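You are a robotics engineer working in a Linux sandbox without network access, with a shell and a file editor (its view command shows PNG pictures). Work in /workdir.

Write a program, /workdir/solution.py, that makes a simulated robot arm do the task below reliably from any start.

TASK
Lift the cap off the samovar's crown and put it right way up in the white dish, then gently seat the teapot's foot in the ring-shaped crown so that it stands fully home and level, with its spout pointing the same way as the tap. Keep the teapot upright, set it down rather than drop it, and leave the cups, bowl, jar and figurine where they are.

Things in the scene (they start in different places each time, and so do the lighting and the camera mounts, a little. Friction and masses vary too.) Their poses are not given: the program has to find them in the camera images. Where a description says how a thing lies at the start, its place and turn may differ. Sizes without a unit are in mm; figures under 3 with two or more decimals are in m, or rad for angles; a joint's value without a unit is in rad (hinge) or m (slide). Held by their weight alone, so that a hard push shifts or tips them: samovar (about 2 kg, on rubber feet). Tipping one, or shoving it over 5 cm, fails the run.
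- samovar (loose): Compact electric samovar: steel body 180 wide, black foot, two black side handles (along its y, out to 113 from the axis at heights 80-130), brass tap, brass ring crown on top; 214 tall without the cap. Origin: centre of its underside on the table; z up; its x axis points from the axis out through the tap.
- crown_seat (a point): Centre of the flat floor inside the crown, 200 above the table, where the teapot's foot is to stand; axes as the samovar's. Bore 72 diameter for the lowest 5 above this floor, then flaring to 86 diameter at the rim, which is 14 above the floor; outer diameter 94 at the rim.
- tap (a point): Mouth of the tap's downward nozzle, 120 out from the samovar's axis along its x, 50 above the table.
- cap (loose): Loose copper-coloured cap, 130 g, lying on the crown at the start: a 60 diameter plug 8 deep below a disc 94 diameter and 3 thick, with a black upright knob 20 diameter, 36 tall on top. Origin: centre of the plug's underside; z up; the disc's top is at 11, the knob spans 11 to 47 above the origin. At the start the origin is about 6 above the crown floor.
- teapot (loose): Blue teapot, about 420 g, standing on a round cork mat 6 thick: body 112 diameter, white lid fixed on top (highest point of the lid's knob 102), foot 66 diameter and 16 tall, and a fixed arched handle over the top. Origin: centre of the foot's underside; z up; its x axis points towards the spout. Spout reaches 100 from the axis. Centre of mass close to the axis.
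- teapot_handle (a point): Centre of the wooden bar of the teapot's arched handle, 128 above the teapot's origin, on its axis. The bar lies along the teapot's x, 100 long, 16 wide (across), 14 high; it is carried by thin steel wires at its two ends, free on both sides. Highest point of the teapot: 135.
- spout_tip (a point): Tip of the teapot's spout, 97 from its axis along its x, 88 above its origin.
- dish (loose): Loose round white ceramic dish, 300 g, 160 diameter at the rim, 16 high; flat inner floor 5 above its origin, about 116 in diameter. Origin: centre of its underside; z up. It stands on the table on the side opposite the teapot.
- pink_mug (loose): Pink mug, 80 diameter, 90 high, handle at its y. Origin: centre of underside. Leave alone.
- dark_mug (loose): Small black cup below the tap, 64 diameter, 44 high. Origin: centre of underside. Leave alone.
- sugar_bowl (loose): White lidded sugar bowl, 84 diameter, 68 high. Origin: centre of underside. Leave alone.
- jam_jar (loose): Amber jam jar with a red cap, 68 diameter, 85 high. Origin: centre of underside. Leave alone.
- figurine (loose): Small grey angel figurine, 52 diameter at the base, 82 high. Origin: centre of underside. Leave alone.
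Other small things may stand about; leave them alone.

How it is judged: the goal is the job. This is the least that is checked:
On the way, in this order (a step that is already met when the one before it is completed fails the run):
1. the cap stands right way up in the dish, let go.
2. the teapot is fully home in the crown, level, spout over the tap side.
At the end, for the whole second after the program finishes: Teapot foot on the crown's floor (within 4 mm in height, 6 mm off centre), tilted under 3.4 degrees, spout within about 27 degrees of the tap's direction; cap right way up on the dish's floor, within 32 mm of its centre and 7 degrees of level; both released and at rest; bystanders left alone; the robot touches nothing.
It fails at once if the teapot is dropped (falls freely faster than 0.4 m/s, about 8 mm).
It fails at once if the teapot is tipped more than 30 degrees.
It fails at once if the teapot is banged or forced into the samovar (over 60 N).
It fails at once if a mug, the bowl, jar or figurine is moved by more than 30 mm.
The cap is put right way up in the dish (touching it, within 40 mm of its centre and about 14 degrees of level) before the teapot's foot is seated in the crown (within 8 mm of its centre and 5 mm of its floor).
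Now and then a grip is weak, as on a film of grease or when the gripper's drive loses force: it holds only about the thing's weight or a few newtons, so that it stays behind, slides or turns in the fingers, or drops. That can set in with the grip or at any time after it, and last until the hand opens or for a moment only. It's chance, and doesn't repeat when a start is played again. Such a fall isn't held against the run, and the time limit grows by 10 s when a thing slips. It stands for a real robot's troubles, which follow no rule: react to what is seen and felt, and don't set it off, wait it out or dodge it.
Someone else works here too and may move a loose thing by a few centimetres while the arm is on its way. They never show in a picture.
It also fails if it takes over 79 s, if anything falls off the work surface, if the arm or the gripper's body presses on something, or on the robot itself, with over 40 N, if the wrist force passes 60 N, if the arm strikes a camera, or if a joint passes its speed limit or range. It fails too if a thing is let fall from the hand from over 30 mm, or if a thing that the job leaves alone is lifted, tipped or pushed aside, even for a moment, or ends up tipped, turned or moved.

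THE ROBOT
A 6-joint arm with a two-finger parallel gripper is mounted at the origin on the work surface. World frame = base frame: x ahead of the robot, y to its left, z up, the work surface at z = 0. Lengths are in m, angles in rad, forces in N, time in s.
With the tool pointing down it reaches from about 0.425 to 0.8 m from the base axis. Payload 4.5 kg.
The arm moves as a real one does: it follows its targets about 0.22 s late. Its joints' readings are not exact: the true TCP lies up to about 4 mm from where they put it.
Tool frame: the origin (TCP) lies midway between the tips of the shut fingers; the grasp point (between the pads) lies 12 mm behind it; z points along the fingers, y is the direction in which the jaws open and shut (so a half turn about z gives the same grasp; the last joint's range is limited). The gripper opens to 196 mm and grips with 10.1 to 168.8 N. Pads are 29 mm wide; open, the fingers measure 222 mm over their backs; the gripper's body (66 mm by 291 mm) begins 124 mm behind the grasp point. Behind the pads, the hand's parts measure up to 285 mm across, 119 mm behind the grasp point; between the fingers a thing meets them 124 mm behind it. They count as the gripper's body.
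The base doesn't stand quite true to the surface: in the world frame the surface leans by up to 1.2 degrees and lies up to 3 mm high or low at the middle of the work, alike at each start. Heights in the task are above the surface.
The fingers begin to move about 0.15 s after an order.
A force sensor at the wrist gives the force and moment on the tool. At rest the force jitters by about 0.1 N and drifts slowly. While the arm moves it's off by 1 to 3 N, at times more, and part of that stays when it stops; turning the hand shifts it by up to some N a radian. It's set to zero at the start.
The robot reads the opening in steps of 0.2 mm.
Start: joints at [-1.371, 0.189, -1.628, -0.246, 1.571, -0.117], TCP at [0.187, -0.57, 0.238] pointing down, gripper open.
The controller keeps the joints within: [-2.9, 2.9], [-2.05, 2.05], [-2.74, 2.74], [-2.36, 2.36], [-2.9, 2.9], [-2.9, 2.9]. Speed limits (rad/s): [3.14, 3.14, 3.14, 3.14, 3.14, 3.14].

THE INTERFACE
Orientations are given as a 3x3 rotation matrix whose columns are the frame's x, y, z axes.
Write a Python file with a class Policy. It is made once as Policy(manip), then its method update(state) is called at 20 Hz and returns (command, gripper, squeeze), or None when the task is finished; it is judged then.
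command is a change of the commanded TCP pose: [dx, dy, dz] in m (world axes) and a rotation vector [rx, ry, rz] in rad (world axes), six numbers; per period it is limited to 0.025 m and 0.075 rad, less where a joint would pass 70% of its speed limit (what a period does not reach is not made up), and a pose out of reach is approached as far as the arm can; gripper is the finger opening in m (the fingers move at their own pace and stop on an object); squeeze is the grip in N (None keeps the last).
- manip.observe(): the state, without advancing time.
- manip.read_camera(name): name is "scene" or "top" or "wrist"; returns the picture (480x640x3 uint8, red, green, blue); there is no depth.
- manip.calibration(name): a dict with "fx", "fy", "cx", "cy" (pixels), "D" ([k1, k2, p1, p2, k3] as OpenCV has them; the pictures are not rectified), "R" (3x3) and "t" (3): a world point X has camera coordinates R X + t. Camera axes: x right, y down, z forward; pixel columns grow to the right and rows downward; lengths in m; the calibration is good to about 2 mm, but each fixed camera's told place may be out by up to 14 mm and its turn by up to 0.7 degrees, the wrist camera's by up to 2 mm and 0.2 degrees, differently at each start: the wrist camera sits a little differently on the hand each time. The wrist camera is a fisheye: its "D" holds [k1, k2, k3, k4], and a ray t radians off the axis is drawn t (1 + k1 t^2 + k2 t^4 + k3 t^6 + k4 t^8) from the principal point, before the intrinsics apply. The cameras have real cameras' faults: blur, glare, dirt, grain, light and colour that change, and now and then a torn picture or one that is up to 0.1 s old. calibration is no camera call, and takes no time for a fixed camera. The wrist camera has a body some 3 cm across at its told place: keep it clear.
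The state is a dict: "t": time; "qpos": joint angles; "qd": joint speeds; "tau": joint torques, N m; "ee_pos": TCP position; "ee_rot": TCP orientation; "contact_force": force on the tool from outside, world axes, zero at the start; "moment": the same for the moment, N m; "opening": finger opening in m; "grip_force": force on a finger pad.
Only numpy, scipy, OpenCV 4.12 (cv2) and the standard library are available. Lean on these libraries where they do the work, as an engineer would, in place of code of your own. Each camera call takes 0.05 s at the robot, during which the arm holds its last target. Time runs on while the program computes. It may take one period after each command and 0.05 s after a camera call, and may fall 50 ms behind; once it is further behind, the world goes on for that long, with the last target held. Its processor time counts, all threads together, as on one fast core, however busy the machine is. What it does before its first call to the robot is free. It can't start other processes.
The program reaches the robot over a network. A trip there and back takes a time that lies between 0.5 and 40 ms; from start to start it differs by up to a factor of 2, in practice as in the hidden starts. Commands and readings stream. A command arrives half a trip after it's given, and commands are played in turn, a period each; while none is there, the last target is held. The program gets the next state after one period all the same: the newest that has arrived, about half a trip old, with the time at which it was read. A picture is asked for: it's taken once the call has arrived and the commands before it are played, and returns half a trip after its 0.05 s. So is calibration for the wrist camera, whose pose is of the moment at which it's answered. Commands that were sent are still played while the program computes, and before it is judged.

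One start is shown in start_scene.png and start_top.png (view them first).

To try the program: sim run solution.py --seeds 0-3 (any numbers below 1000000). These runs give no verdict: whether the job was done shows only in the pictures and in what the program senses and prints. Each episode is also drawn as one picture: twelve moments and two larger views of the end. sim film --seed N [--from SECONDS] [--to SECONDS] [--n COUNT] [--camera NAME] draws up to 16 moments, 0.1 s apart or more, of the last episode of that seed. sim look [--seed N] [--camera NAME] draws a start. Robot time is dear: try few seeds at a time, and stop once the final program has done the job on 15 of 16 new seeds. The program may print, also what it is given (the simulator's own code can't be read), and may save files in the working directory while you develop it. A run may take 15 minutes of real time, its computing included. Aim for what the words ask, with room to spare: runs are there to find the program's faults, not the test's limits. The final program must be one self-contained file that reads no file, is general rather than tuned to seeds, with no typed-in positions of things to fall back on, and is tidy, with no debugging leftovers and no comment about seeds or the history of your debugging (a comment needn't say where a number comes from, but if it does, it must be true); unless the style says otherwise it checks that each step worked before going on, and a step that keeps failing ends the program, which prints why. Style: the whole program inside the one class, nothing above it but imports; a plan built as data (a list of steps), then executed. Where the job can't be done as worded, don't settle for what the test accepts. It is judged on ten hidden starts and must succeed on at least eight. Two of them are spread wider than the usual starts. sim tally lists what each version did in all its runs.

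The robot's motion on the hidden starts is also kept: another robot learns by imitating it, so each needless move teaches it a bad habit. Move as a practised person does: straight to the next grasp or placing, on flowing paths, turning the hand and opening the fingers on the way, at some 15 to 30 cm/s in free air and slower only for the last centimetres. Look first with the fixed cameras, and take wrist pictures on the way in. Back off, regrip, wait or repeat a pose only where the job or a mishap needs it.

View /workdir/start_scene.png

View /workdir/start_top.png

```bash
cd /workdir; ls -la; sim --help; sim run --help; sim look --help; sim film --help; nproc; python3 -c "import cv2,scipy,numpy;print(cv2.__version__,scipy.__version__,numpy.__version__)"
```

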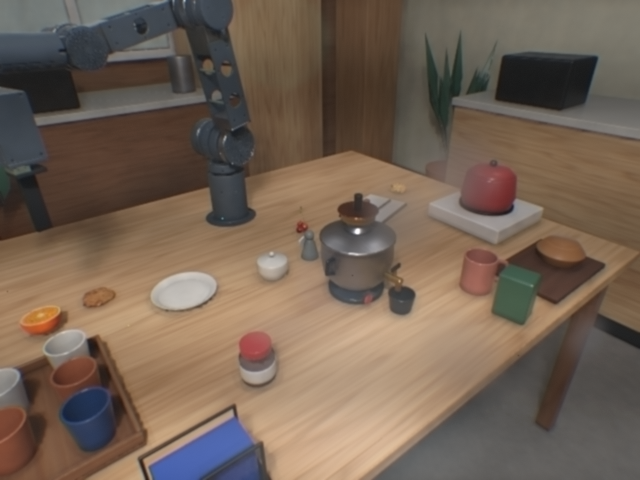

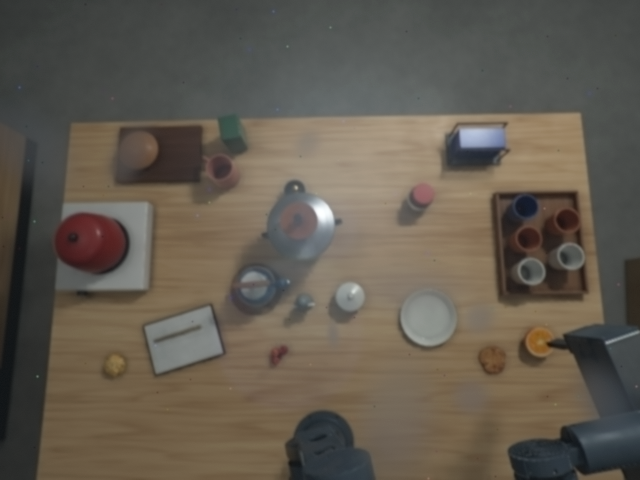

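```text
total 600
drwxr-xr-x  3 agent agent   4096 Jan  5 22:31 .
drwxr-xr-x 23 root  root    4096 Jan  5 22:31 ..
drwxr-xr-x  2 agent agent   4096 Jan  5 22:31 pics
-rw-r--r--  1 agent agent 315293 Jan  1  1970 start_scene.png
-rw-r--r--  1 agent agent 284266 Jan  1  1970 start_top.png
usage: sim [-h] {run,look,film,tally} ...

positional arguments:
  {run,look,film,tally}

options:
  -h, --help            show this help message and exit
usage: sim run [-h] [--seeds SEEDS] [--film] program

positional arguments:
  program

options:
  -h, --help     show this help message and exit
  --seeds SEEDS
  --film
usage: sim look [-h] [--seed SEED] [--camera CAMERA]

options:
  -h, --help       show this help message and exit
  --seed SEED
  --camera CAMERA
usage: sim film [-h] [--seed SEED] [--from START] [--to STOP] [--n N]
                [--camera CAMERA]

options:
  -h, --help       show this help message and exit
  --seed SEED
  --from START
  --to STOP
  --n N
  --camera CAMERA
4
4.12.0 1.16.1 2.3.5
```

```bash
cd /workdir; for s in 0 1 2 3; do sim look --seed $s --camera top; done; sim look --seed 0 --camera wrist; sim look --seed 1; ls -la pics; sim tally
```

```text
picture: /workdir/pics/look_1.png
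picture: /workdir/pics/look_2.png
picture: /workdir/pics/look_3.png
picture: /workdir/pics/look_4.png
picture: /workdir/pics/look_5.png
picture: /workdir/pics/look_6.png
total 1900
drwxr-xr-x 2 agent agent   4096 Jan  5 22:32 .
drwxr-xr-x 3 agent agent   4096 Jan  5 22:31 ..
-rw-r--r-- 1 agent agent 298628 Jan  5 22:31 look_1.png
-rw-r--r-- 1 agent agent 302689 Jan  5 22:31 look_2.png
-rw-r--r-- 1 agent agent 333946 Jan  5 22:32 look_3.png
-rw-r--r-- 1 agent agent 306073 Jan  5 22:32 look_4.png
-rw-r--r-- 1 agent agent 348901 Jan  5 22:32 look_5.png
-rw-r--r-- 1 agent agent 338054 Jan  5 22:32 look_6.png
no runs yet
```

```bash
cd /workdir; cat > mont.py <<'E'
import sys,cv2,numpy as np
out,cols=sys.argv[1],int(sys.argv[2]); ims=[cv2.imread(f) for f in sys.argv[3:]]
while len(ims)%cols: ims.append(np.zeros_like(ims[0]))
cv2.imwrite(out,np.vstack([np.hstack(ims[i:i+cols]) for i in range(0,len(ims),cols)]))
E
python3 mont.py m.png 2 pics/look_[1-6].png
```

View /workdir/m.png

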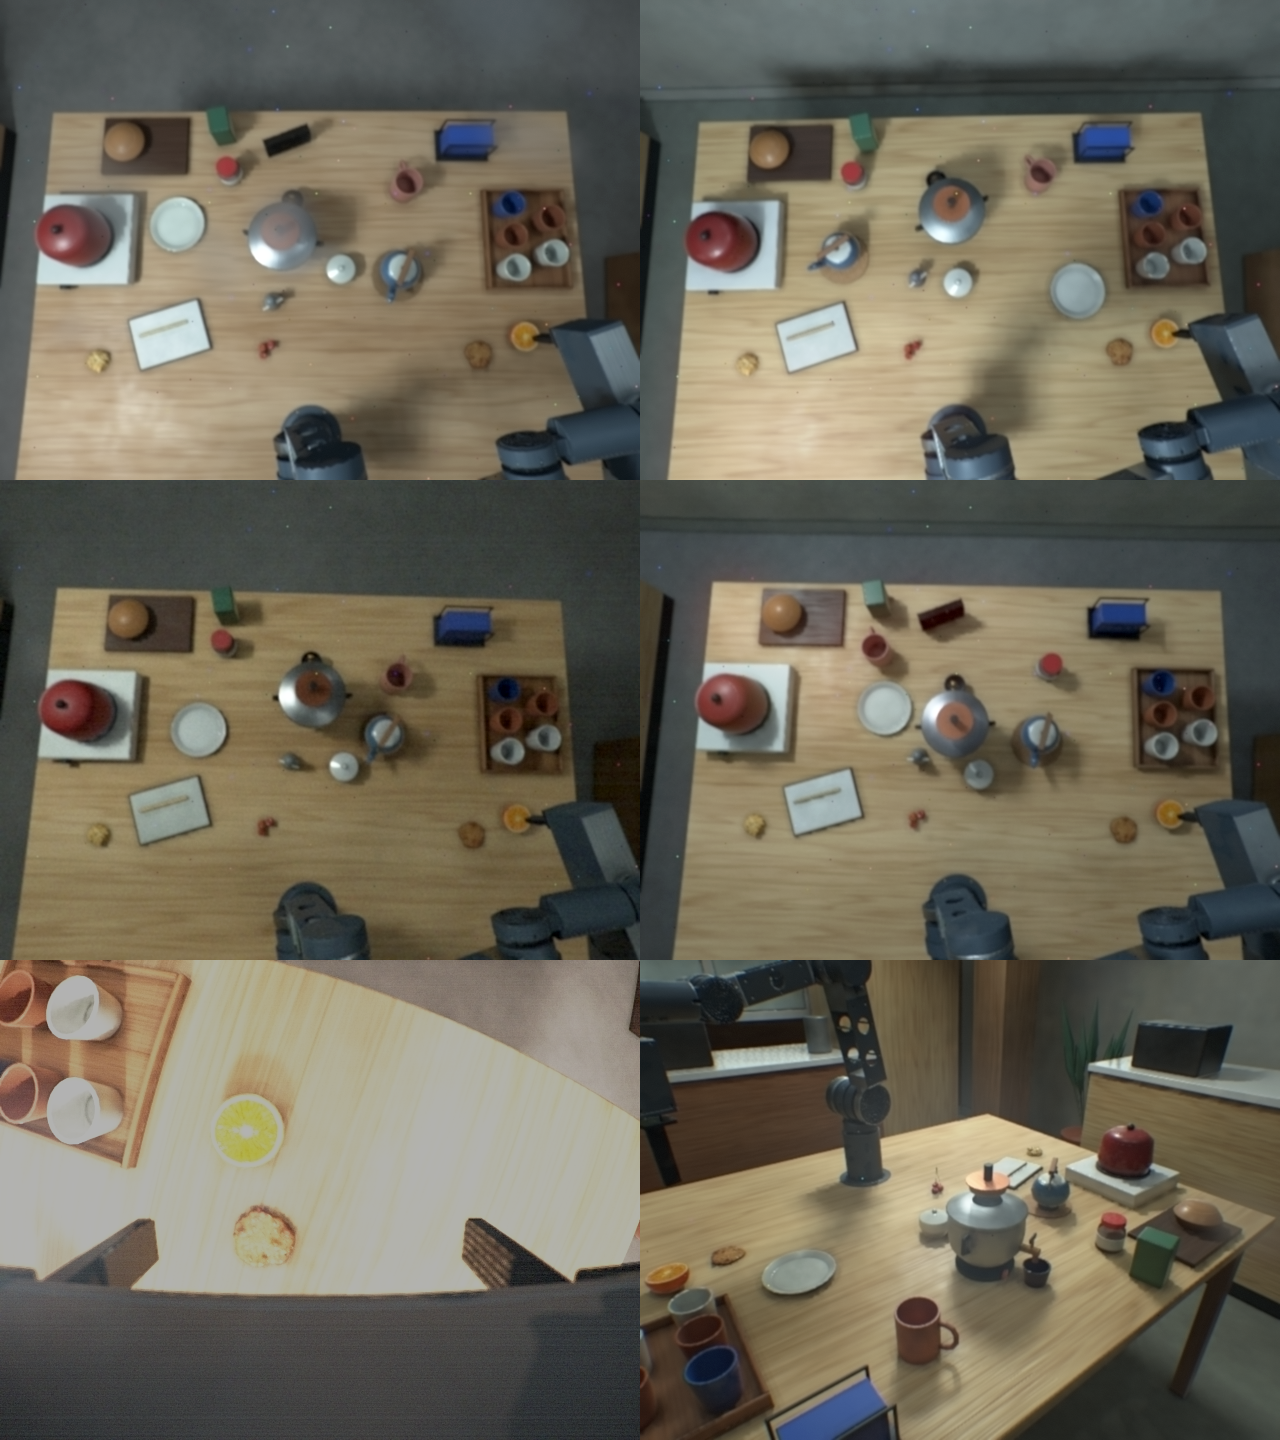

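```bash
cd /workdir; mkdir -p d0; cat > probe0.py <<'E'
import numpy as np, cv2, pickle, time
class Policy:
    def __init__(s,m): s.m=m
    def update(s,st):
        np.set_printoptions(precision=4,suppress=True)
        d={'st':st}
        for n in ('top','scene','wrist'):
            d[n]=(s.m.read_camera(n),s.m.calibration(n))
        d['top2']=(s.m.read_camera('top'),s.m.calibration('top'))
        tag='%d'%(abs(d['top'][1]['t'][0])*1e7)
        pickle.dump(d,open('/workdir/d0/%s.pkl'%tag,'wb'))
        print('tag',tag)
        return None
E
time sim run probe0.py --seeds 0-11; ls d0; python3 -c "
import pickle,glob,numpy as np
np.set_printoptions(precision=4,suppress=True)
for f in sorted(glob.glob('d0/*'))[:2]:
    d=pickle.load(open(f,'rb'));print(d['st'])
    for n in ('top','scene','wrist'):
        c=d[n][1];print(n,c,-np.array(c['R']).T@c['t'])
    R=np.array(d['st']['ee_rot']);print(R.T@(-np.array(c['R']).T@c['t']-d['st']['ee_pos']),R.T@np.array(c['R']).T)
"
```

```text
seed 0: ran (1.61 s)
  peaks (forces smoothed over 0.04 s; joint_speed as a share of its limit): {'wrist_N': 0.06, 'joint_speed': 0.0}
  printed:
    tag 191369
seed 1: ran (1.59 s)
  peaks (forces smoothed over 0.04 s; joint_speed as a share of its limit): {'wrist_N': 0.06, 'joint_speed': 0.0}
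  printed:
    tag 81223
seed 2: ran (1.61 s)
  peaks (forces smoothed over 0.04 s; joint_speed as a share of its limit): {'wrist_N': 0.06, 'joint_speed': 0.0}
  printed:
    tag 332318
seed 3: ran (1.63 s)
  peaks (forces smoothed over 0.04 s; joint_speed as a share of its limit): {'wrist_N': 0.06, 'joint_speed': 0.0}
  printed:
    tag 169366
seed 4: ran (1.62 s)
  peaks (forces smoothed over 0.04 s; joint_speed as a share of its limit): {'wrist_N': 0.06, 'joint_speed': 0.0}
  printed:
    tag 29910
seed 5: ran (1.62 s)
  peaks (forces smoothed over 0.04 s; joint_speed as a share of its limit): {'wrist_N': 0.06, 'joint_speed': 0.0}
  printed:
    tag 141287
seed 6: ran (1.66 s)
  peaks (forces smoothed over 0.04 s; joint_speed as a share of its limit): {'wrist_N': 0.06, 'joint_speed': 0.0}
  printed:
    tag 362200
seed 7: ran (1.66 s)
  peaks (forces smoothed over 0.04 s; joint_speed as a share of its limit): {'wrist_N': 0.06, 'joint_speed': 0.0}
  printed:
    tag 170991
seed 8: ran (1.62 s)
  peaks (forces smoothed over 0.04 s; joint_speed as a share of its limit): {'wrist_N': 0.06, 'joint_speed': 0.0}
  printed:
    tag 547139
seed 9: ran (1.62 s)
  peaks (forces smoothed over 0.04 s; joint_speed as a share of its limit): {'wrist_N': 0.06, 'joint_speed': 0.0}
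  printed:
    tag 12823
seed 10: ran (1.6 s)
  peaks (forces smoothed over 0.04 s; joint_speed as a share of its limit): {'wrist_N': 0.06, 'joint_speed': 0.0}
  printed:
    tag 373810
seed 11: ran (1.6 s)
  peaks (forces smoothed over 0.04 s; joint_speed as a share of its limit): {'wrist_N': 0.06, 'joint_speed': 0.0}
  printed:
    tag 4279
12 run
12823.pkl
141287.pkl
169366.pkl
170991.pkl
191369.pkl
29910.pkl
332318.pkl
362200.pkl
373810.pkl
4279.pkl
547139.pkl
81223.pkl
{'t': 0.0, 'qpos': array([-1.371 ,  0.1889, -1.628 , -0.2456,  1.5708, -0.117 ]), 'qd': array([-0.002 , -0.0017, -0.0008,  0.0009,  0.0005, -0.0013]), 'tau': array([  0.3725, -42.6025,  31.4496,  -8.2469,   0.0218,   0.0216]), 'ee_pos': array([ 0.1869, -0.57  ,  0.2384]), 'ee_rot': array([[ 0.3115, -0.9502, -0.0001],
       [-0.9502, -0.3115,  0.0005],
       [-0.0005, -0.    , -1.    ]]), 'contact_force': array([0., 0., 0.]), 'moment': array([ 0.0011, -0.0026, -0.0025]), 'grip_force': 0.0, 'opening': 0.19645100000000001}
top {'fx': 436.02666666666664, 'fy': 436.02666666666664, 'cx': 319.5, 'cy': 239.5, 'D': array([-0.05,  0.06,  0.  ,  0.  ,  0.  ]), 'R': array([[-0.0301, -0.9995, -0.0079],
       [-0.9884,  0.0309, -0.1484],
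       [ 0.1485,  0.0033, -0.9889]]), 't': array([0.0013, 0.5647, 1.2262])} [ 0.3761 -0.0203  1.2964]
scene {'fx': 426.15999999999997, 'fy': 426.15999999999997, 'cx': 319.5, 'cy': 239.5, 'D': array([-0.05,  0.06,  0.  ,  0.  ,  0.  ]), 'R': array([[ 0.5994,  0.8003,  0.0104],
       [ 0.3685, -0.2645, -0.8912],
       [-0.7105,  0.538 , -0.4535]]), 't': array([-0.3213, -0.0601,  1.4271])} [ 1.2287 -0.5266  0.597 ]
wrist {'fx': 419.3, 'fy': 419.0, 'cx': 319.5, 'cy': 239.5, 'D': array([-0.012,  0.   ,  0.   ,  0.   ]), 'R': array([[-0.9503, -0.3113,  0.0008],
       [-0.3033,  0.9264,  0.2234],
       [-0.0703,  0.212 , -0.9747]]), 't': array([-0.009 ,  0.5553,  0.6235])} [ 0.2037 -0.6494  0.4837]
[ 0.0805  0.0088 -0.2454] [[-0.0003 -0.9748 -0.2229]
 [ 1.     -0.0004  0.0008]
 [-0.0008 -0.2229  0.9748]]
{'t': 0.0, 'qpos': array([-1.371 ,  0.1889, -1.628 , -0.2456,  1.5708, -0.117 ]), 'qd': array([ 0.0007,  0.0019, -0.0013, -0.0013,  0.0009, -0.    ]), 'tau': array([  0.385 , -42.6418,  31.4287,  -8.2244,   0.0188,   0.0077]), 'ee_pos': array([ 0.1869, -0.57  ,  0.2384]), 'ee_rot': array([[ 0.3115, -0.9502, -0.0001],
       [-0.9502, -0.3115,  0.0005],
       [-0.0005, -0.0001, -1.    ]]), 'contact_force': array([0., 0., 0.]), 'moment': array([-0.0066, -0.0023, -0.0006]), 'grip_force': 0.0, 'opening': 0.19645100000000001}
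top {'fx': 436.02666666666664, 'fy': 436.02666666666664, 'cx': 319.5, 'cy': 239.5, 'D': array([-0.05,  0.06,  0.  ,  0.  ,  0.  ]), 'R': array([[-0.0212, -0.9997,  0.0071],
       [-0.9909,  0.0201, -0.1332],
       [ 0.133 , -0.0099, -0.9911]]), 't': array([-0.0141,  0.5383,  1.2162])} [ 0.3713 -0.0129  1.2772]
scene {'fx': 426.15999999999997, 'fy': 426.15999999999997, 'cx': 319.5, 'cy': 239.5, 'D': array([-0.05,  0.06,  0.  ,  0.  ,  0.  ]), 'R': array([[ 0.5952,  0.8035,  0.012 ],
       [ 0.3859, -0.2727, -0.8813],
       [-0.7049,  0.5292, -0.4723]]), 't': array([-0.3046, -0.0868,  1.4495])} [ 1.2366 -0.546   0.6118]
wrist {'fx': 419.3, 'fy': 419.0, 'cx': 319.5, 'cy': 239.5, 'D': array([-0.012,  0.   ,  0.   ,  0.   ]), 'R': array([[-0.9503, -0.3113,  0.0008],
       [-0.3033,  0.9264,  0.2234],
       [-0.0703,  0.212 , -0.9747]]), 't': array([-0.009 ,  0.5553,  0.6235])} [ 0.2037 -0.6494  0.4837]
[ 0.0805  0.0088 -0.2454] [[-0.0003 -0.9748 -0.2229]
 [ 1.     -0.0004  0.0008]
 [-0.0008 -0.2229  0.9748]]

real	0m16.051s
user	0m0.026s
sys	0m0.000s
```

```bash
cd /workdir/d0; i=0; for t in 191369 81223 332318 169366 29910 141287 362200 170991 547139 12823 373810 4279; do mv $t.pkl s$i.pkl; i=$((i+1)); done; cd ..; python3 -c "
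import pickle,cv2,numpy as np
T=[];S=[];W=[]
for i in range(12):
    d=pickle.load(open(f'd0/s{i}.pkl','rb'))
    T.append(cv2.resize(d['top'][0][130:370,130:490,::-1],None,fx=1.75,fy=1.75,interpolation=cv2.INTER_CUBIC))
    S.append(cv2.resize(d['scene'][0][140:400,110:530,::-1],None,fx=1.5,fy=1.5,interpolation=cv2.INTER_CUBIC))
    W.append(cv2.resize(d['wrist'][0][:,:,::-1],None,fx=.5,fy=.5))
for n,L in (('T',T),('S',S),('W',W)): cv2.imwrite(n+'.png',np.vstack([np.hstack(L[i:i+3]) for i in range(0,12,3)]))
"
```

View /workdir/T.png

View /workdir/S.png

View /workdir/W.png

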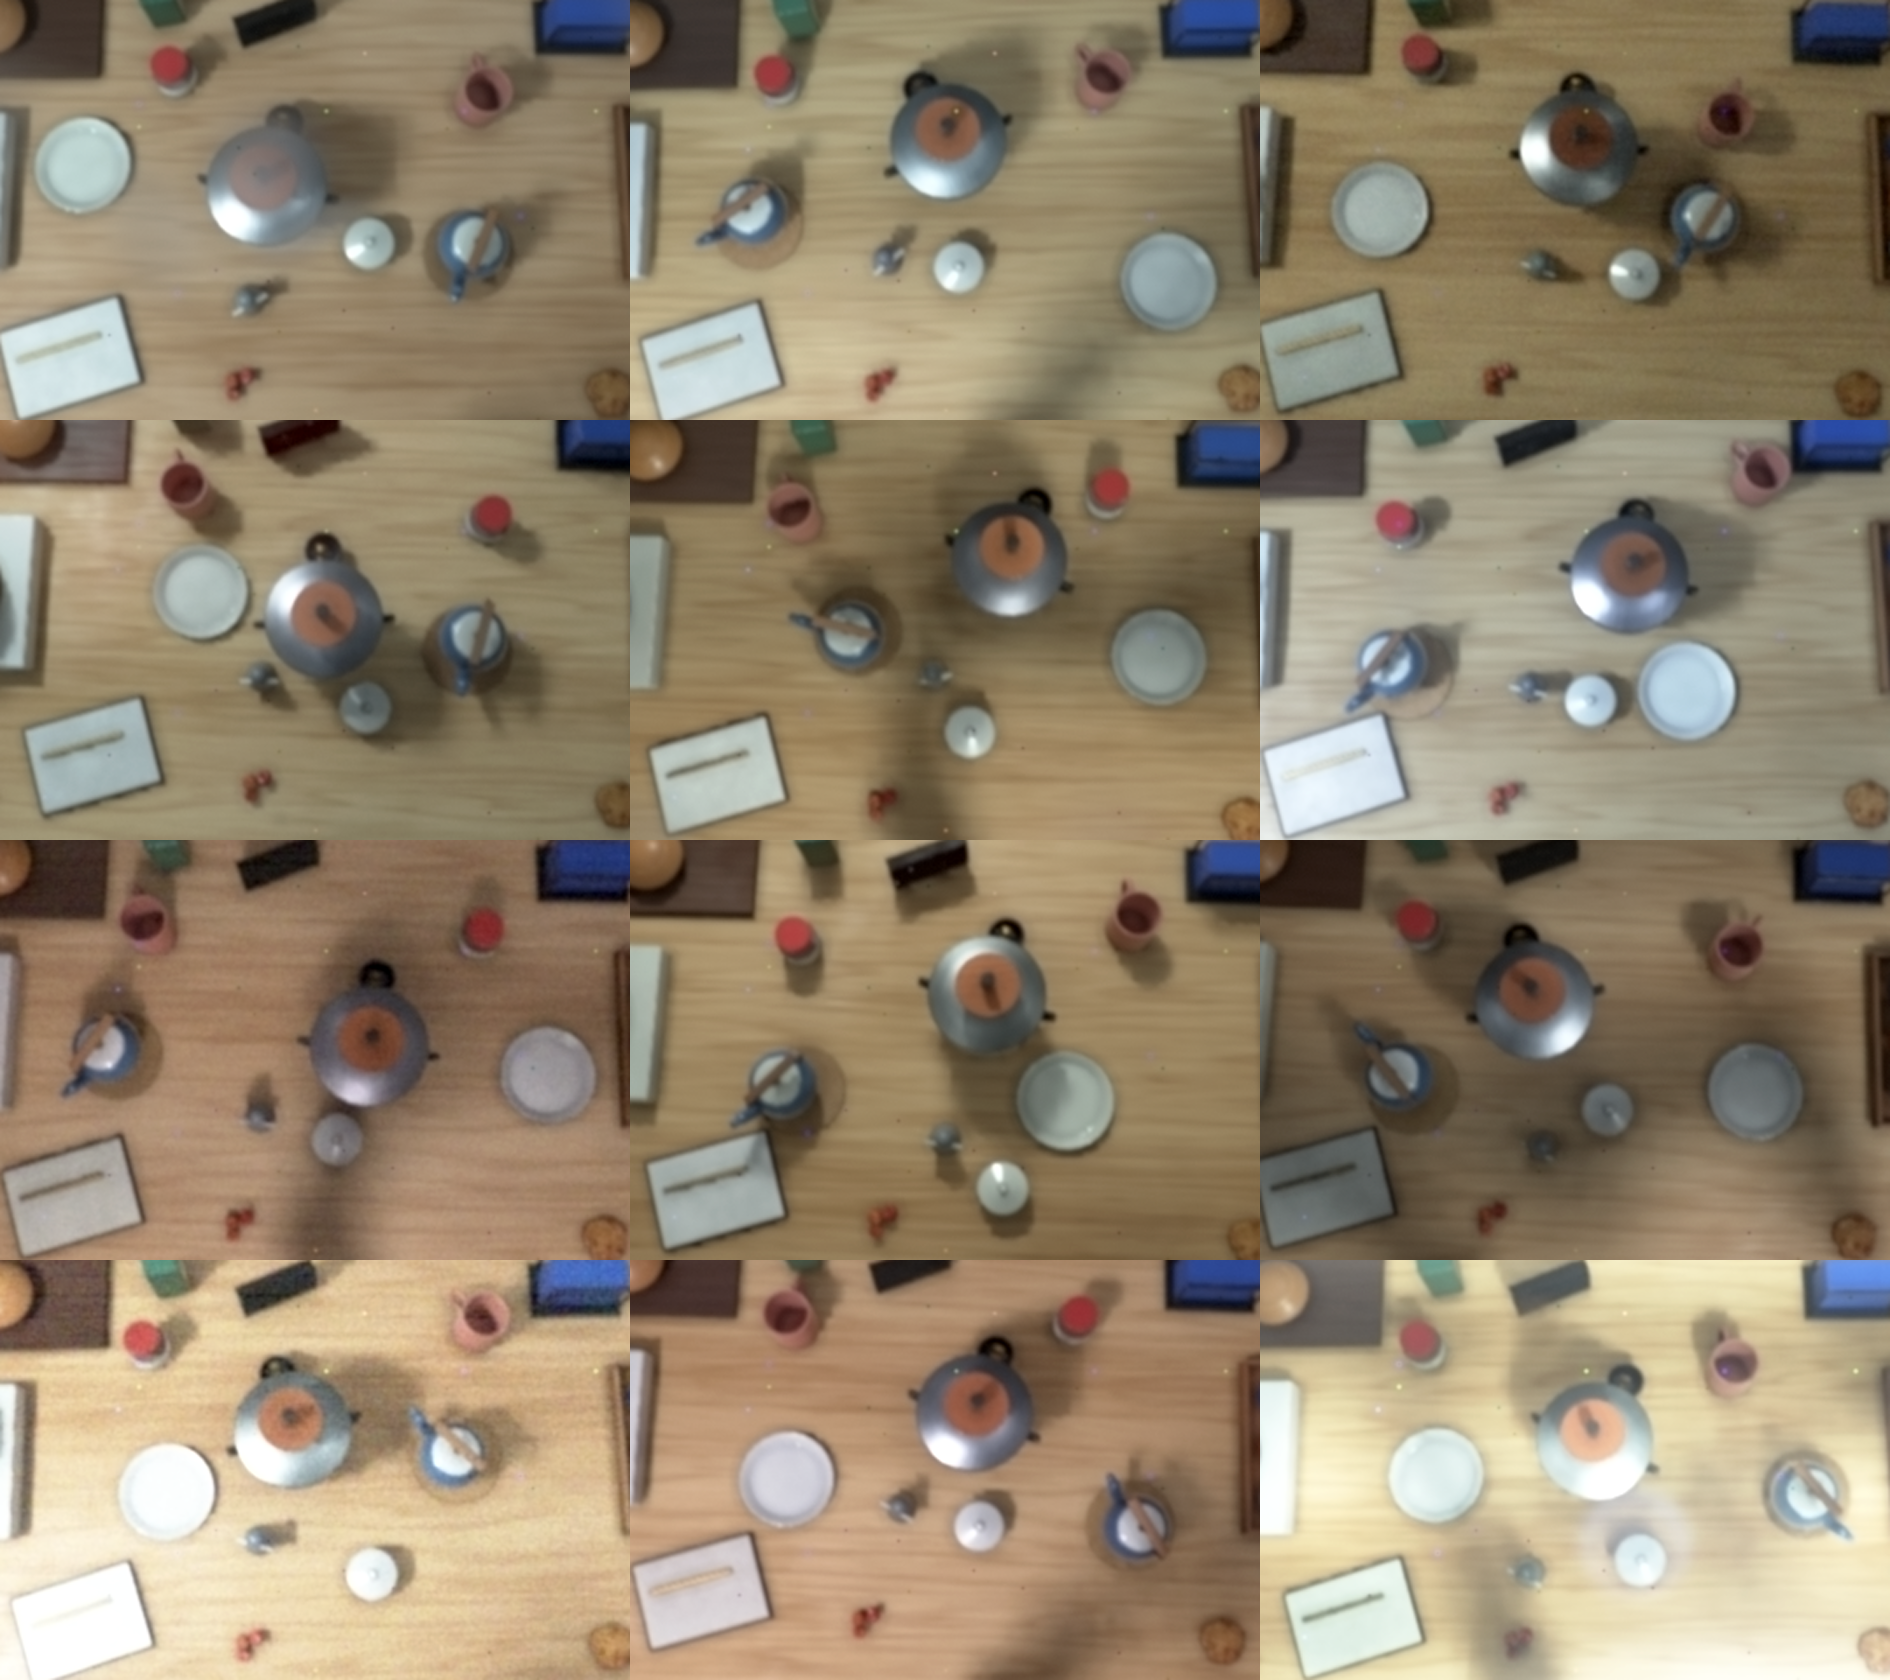

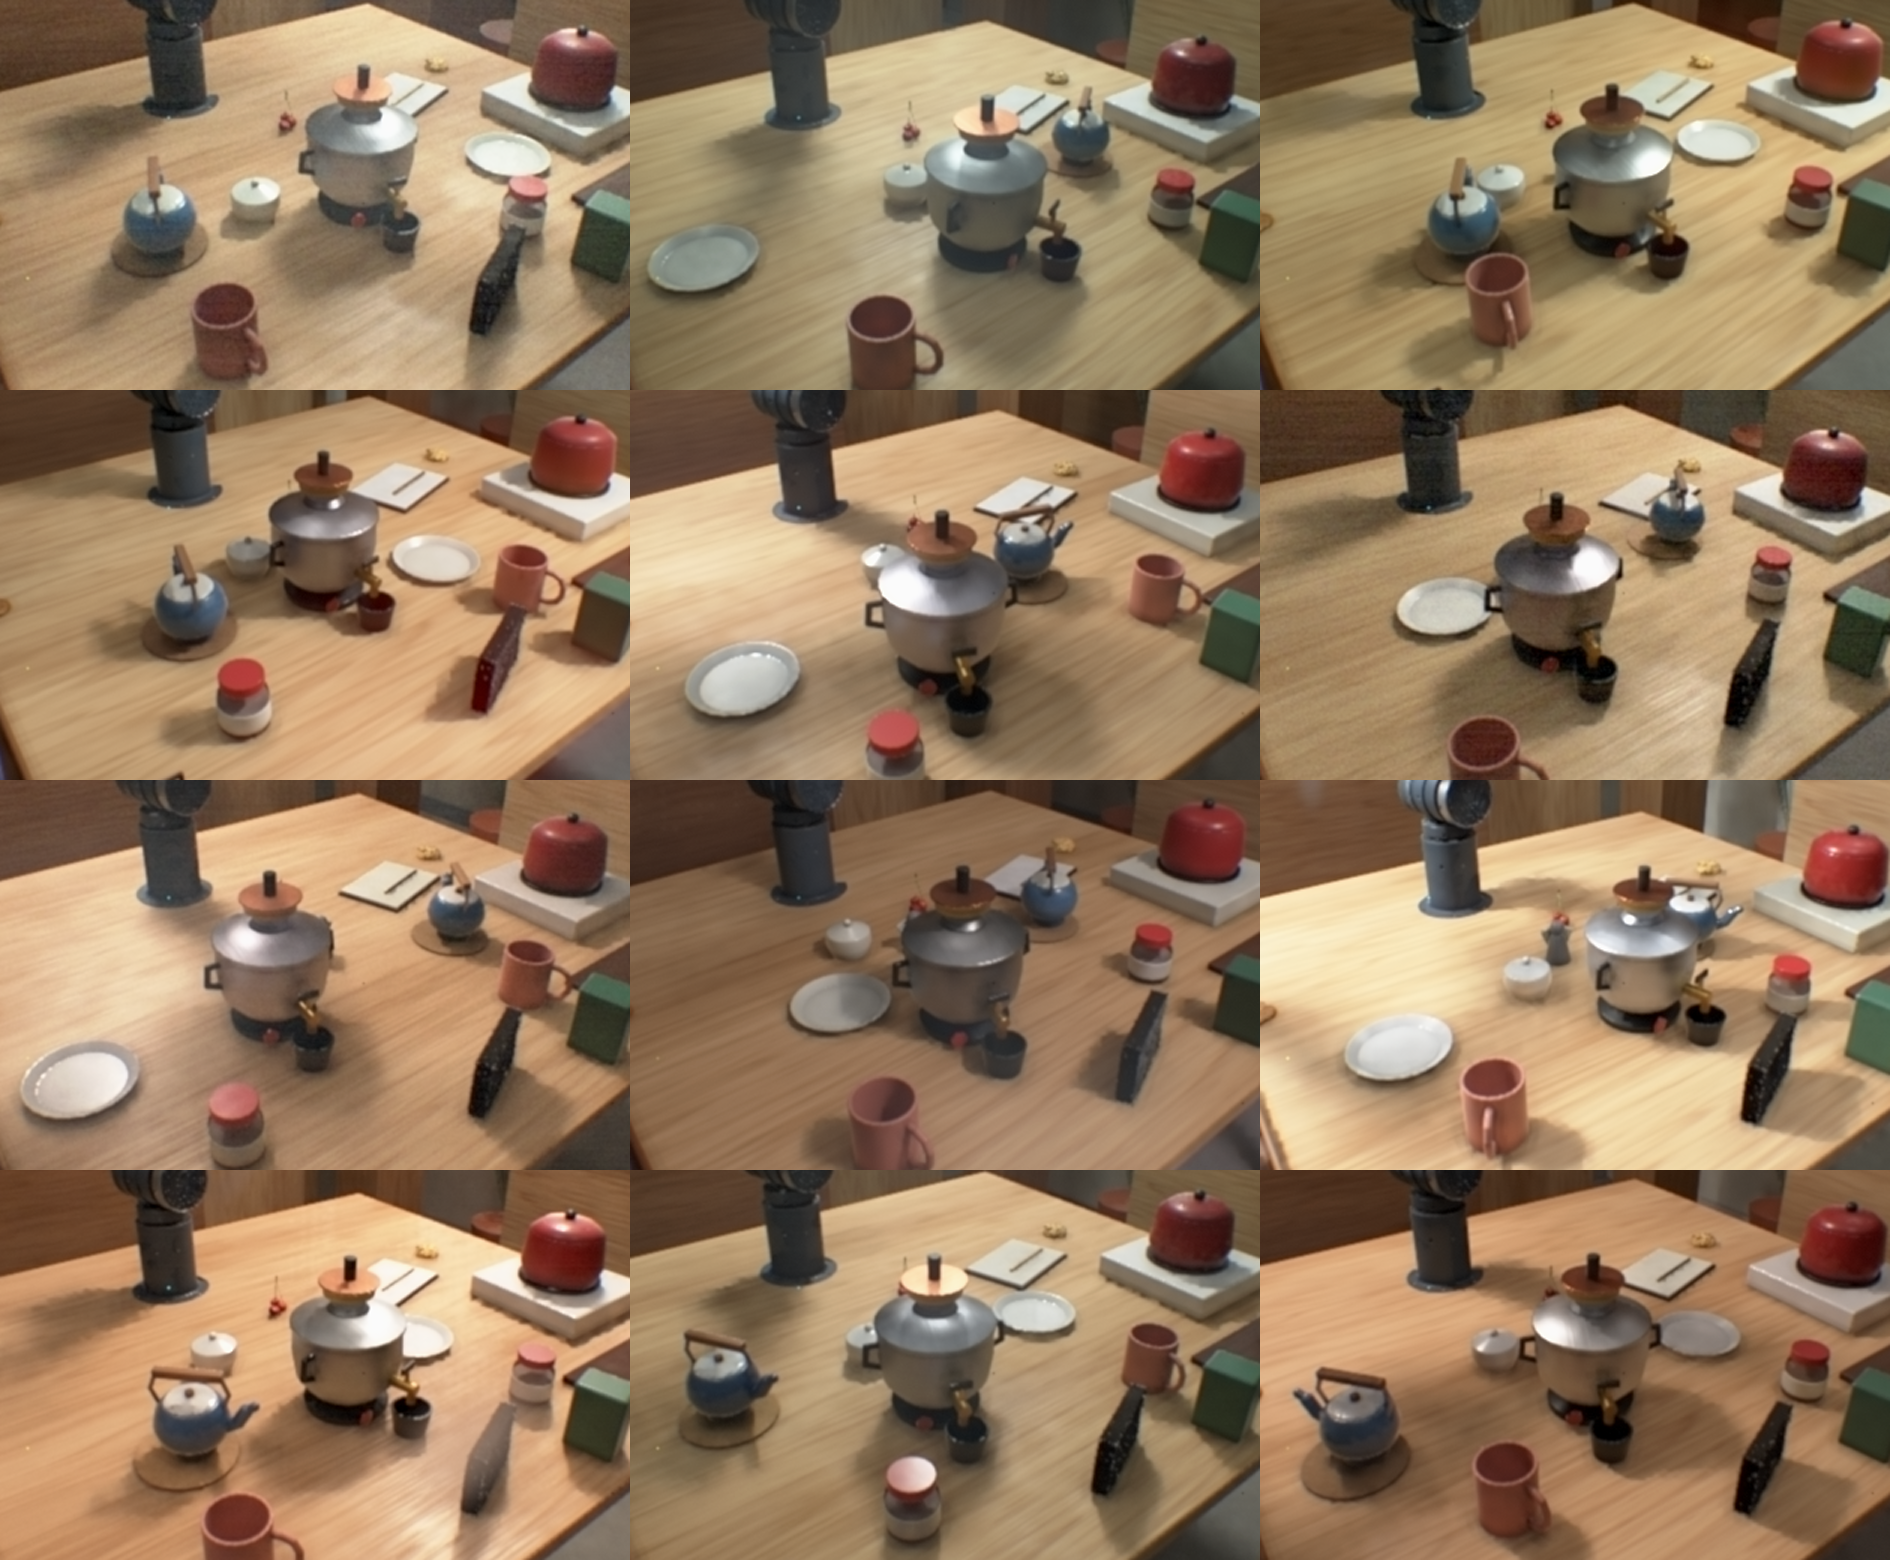

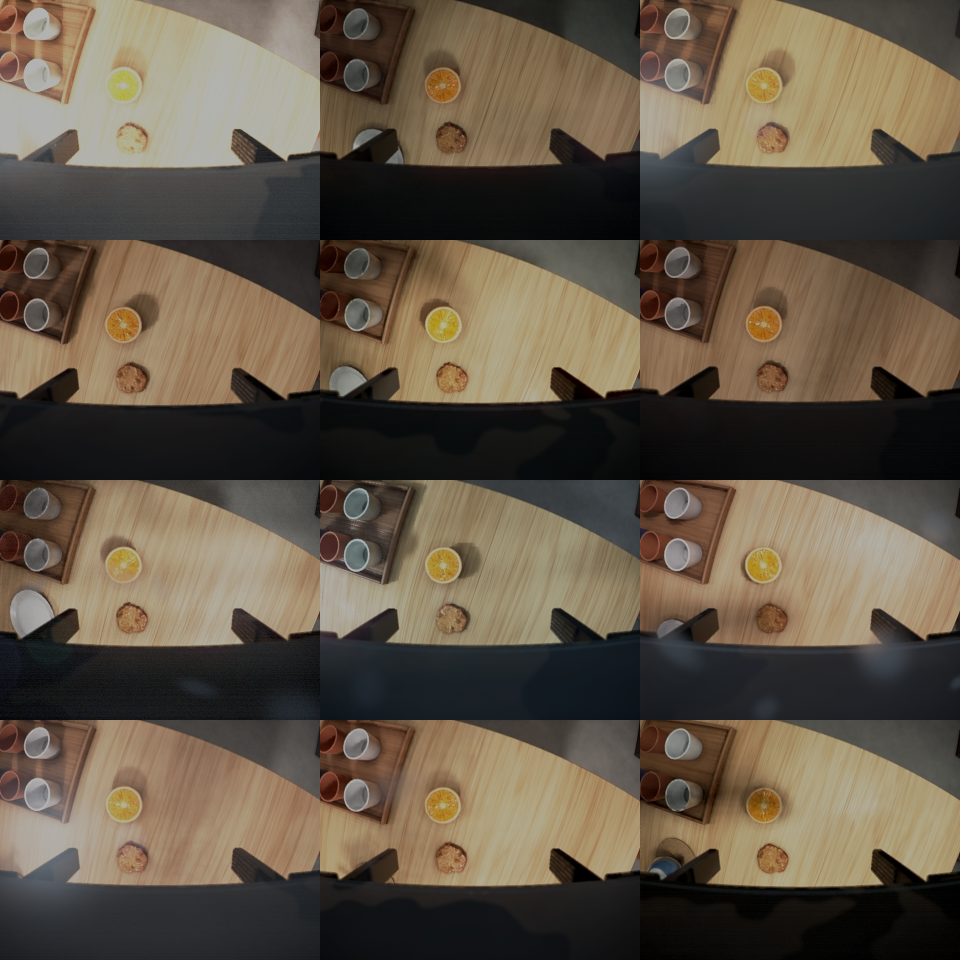

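```bash
cd /workdir; cat > v0.py <<'E'
import numpy as np, cv2
def project(v,P):
    c=P@v['R'].T+v['t']; x=c[...,0]/c[...,2]; y=c[...,1]/c[...,2]; r2=x*x+y*y; D=v['D']
    if len(D)==4:
        r=np.sqrt(r2)+1e-9; t=np.arctan(r); s=t*(1+D[0]*t*t)/r
    else: s=1+r2*(D[0]+r2*(D[1]+r2*D[4]))
    return np.stack([v['fx']*x*s+v['cx'],v['fy']*y*s+v['cy']],-1)
def sample(v,P):
    return cv2.remap(v['img'],project(v,P).astype(np.float32),None,cv2.INTER_LINEAR,borderMode=cv2.BORDER_REPLICATE)
def grid(c,half,res,z):
    xs=c[0]+np.arange(-half[0],half[0],res); ys=c[1]+np.arange(-half[1],half[1],res)
    X,Y=np.meshgrid(xs,ys); return np.dstack([X,Y,np.full_like(X,z)])
def field(p,eps):
    gx=cv2.Sobel(p,-1,1,0,scale=1/8); gy=cv2.Sobel(p,-1,0,1,scale=1/8)
    a=(gx*gx).sum(2);b=(gy*gy).sum(2);c=(gx*gy).sum(2); n=a+b+eps**2
    return (a-b)/n,2*c/n
def ring(p,r,eps=.04):
    u,w=field(p,eps); n=int(r+3); y,x=np.mgrid[-n:n+1,-n:n+1]; d=np.hypot(x,y); k=np.exp(-.5*((d-r)/.7)**2); k/=k.sum(); a=2*np.arctan2(y,x)
    return cv2.filter2D(u,-1,k*np.cos(a))+cv2.filter2D(w,-1,k*np.sin(a))
def band(f,r0,r1):
    n=int(r1+1); y,x=np.mgrid[-n:n+1,-n:n+1]; d=np.hypot(x,y); k=((d>=r0)&(d<=r1))*1.;return cv2.filter2D(f,-1,k/k.sum())
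def mk(img,c):
    v=dict(c); v['img']=np.log(cv2.GaussianBlur(img,(0,0),.8).astype(np.float32)+20); return v
def peak(S,G):
    i=np.unravel_index(S.argmax(),S.shape); p=G[i][:2]; S2=S[np.linalg.norm(G[...,:2]-p,axis=2)>.04]
    return p,S[i],S2.max()
def survey(v):
    res=.003; c=(.58,0);h=(.36,.58); g=lambda z:grid(c,h,res,z); G=g(0); out={}
    P0=sample(v,g(.016)); bl=lambda p:p[...,2]-p[...,0]; wood=np.median(bl(P0))
    S=(ring(sample(v,g(.15)),.09/res)+ring(sample(v,g(.217)),.047/res))/2
    out['sam']=peak(S,G); far=np.linalg.norm(G[...,:2]-out['sam'][0],axis=2)>.12
    S=ring(P0,.08/res)*far
    out['dish']=peak(S,G)
    P=sample(v,g(.06)); S=(ring(P,.056/res)+ring(sample(v,g(.09)),.036/res))/2+.5*band(bl(P)-wood,.04/res,.054/res).clip(0,.6)
    out['pot']=peak(S*far,G)
    a=np.radians(np.arange(0,360,3.))
    def ray(p,rs,z,da=0):
        rs=np.array(rs);return sample(v,np.dstack([p[0]+np.cos(a+da)[:,None]*rs,p[1]+np.sin(a+da)[:,None]*rs,np.zeros((len(a),1))+z+0*rs]))
    s=bl(ray(out['pot'][0],[.068,.075,.082,.09],np.array([.06,.07,.08,.088]))).mean(1)
    out['potyaw']=a[s.argmax()]
    L=lambda *k:ray(out['sam'][0],*k).mean((1,2))
    s=-L([.112,.12,.13,.14],.044)
    for d in (np.pi/2,-np.pi/2): s+=.5*(L([.1,.105,.11],.125,d+.2)+L([.1,.105,.11],.125,d-.2))-L([.1,.105,.11],.125,d)
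    out['tap']=a[s.argmax()]
    return out
E
cat > t0.py <<'E'
from v0 import *
import pickle,time
np.set_printoptions(precision=3,suppress=True)
for i in range(12):
    d=pickle.load(open(f'd0/s{i}.pkl','rb')); t=time.process_time(); o=survey(mk(*d['top']))
    print(i,*['%s %s %.2f/%.2f'%(k,*o[k]) for k in('sam','dish','pot')],'%.0f %.0f'%(np.degrees(o['potyaw']),np.degrees(o['tap'])),'%.2f'%(time.process_time()-t))
E
python3 t0.py
```

```text
0 sam [0.79 0.47] 0.53/0.48 dish [0.61  0.395] 0.88/0.55 pot [ 0.466 -0.25 ] 0.75/0.69 156 15 0.19
1 sam [0.604 0.014] 0.76/0.52 dish [ 0.385 -0.343] 0.83/0.54 pot [ 0.622 -0.553] 0.73/0.71 327 24 0.08
2 sam [ 0.613 -0.004] 0.66/0.56 dish [0.529 0.335] 0.88/0.57 pot [ 0.514 -0.211] 0.84/0.65 147 3 0.08
3 sam [0.505 0.005] 0.68/0.43 dish [0.562 0.221] 0.74/0.56 pot [ 0.49  -0.235] 0.81/0.70 165 3 0.08
4 sam [ 0.613 -0.073] 0.72/0.57 dish [ 0.478 -0.328] 0.83/0.65 pot [0.508 0.179] 0.85/0.75 78 336 0.08
5 sam [ 0.58  -0.082] 0.72/0.60 dish [ 0.406 -0.178] 0.91/0.51 pot [ 0.631 -0.568] 0.69/0.69 15 348 0.09
6 sam [ 0.517 -0.085] 0.70/0.59 dish [ 0.487 -0.391] 0.74/0.61 pot [0.517 0.338] 0.73/0.73 144 354 0.09
7 sam [ 0.589 -0.04 ] 0.67/0.61 dish [ 0.445 -0.172] 0.88/0.53 pot [0.454 0.287] 0.75/0.70 135 345 0.09
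8 sam [0.58  0.047] 0.76/0.60 dish [ 0.454 -0.319] 0.80/0.65 pot [0.463 0.269] 0.82/0.69 39 15 0.08
9 sam [0.586 0.041] 0.68/0.58 dish [0.511 0.266] 0.74/0.47 pot [ 0.553 -0.214] 0.72/0.69 45 15 0.08
10 sam [ 0.574 -0.043] 0.70/0.57 dish [0.472 0.272] 0.85/0.53 pot [ 0.406 -0.31 ] 0.77/0.70 33 339 0.08
11 sam [ 0.541 -0.01 ] 0.64/0.56 dish [0.502 0.266] 0.81/0.49 pot [ 0.82  -0.421] 0.65/0.63 273 336 0.08
```

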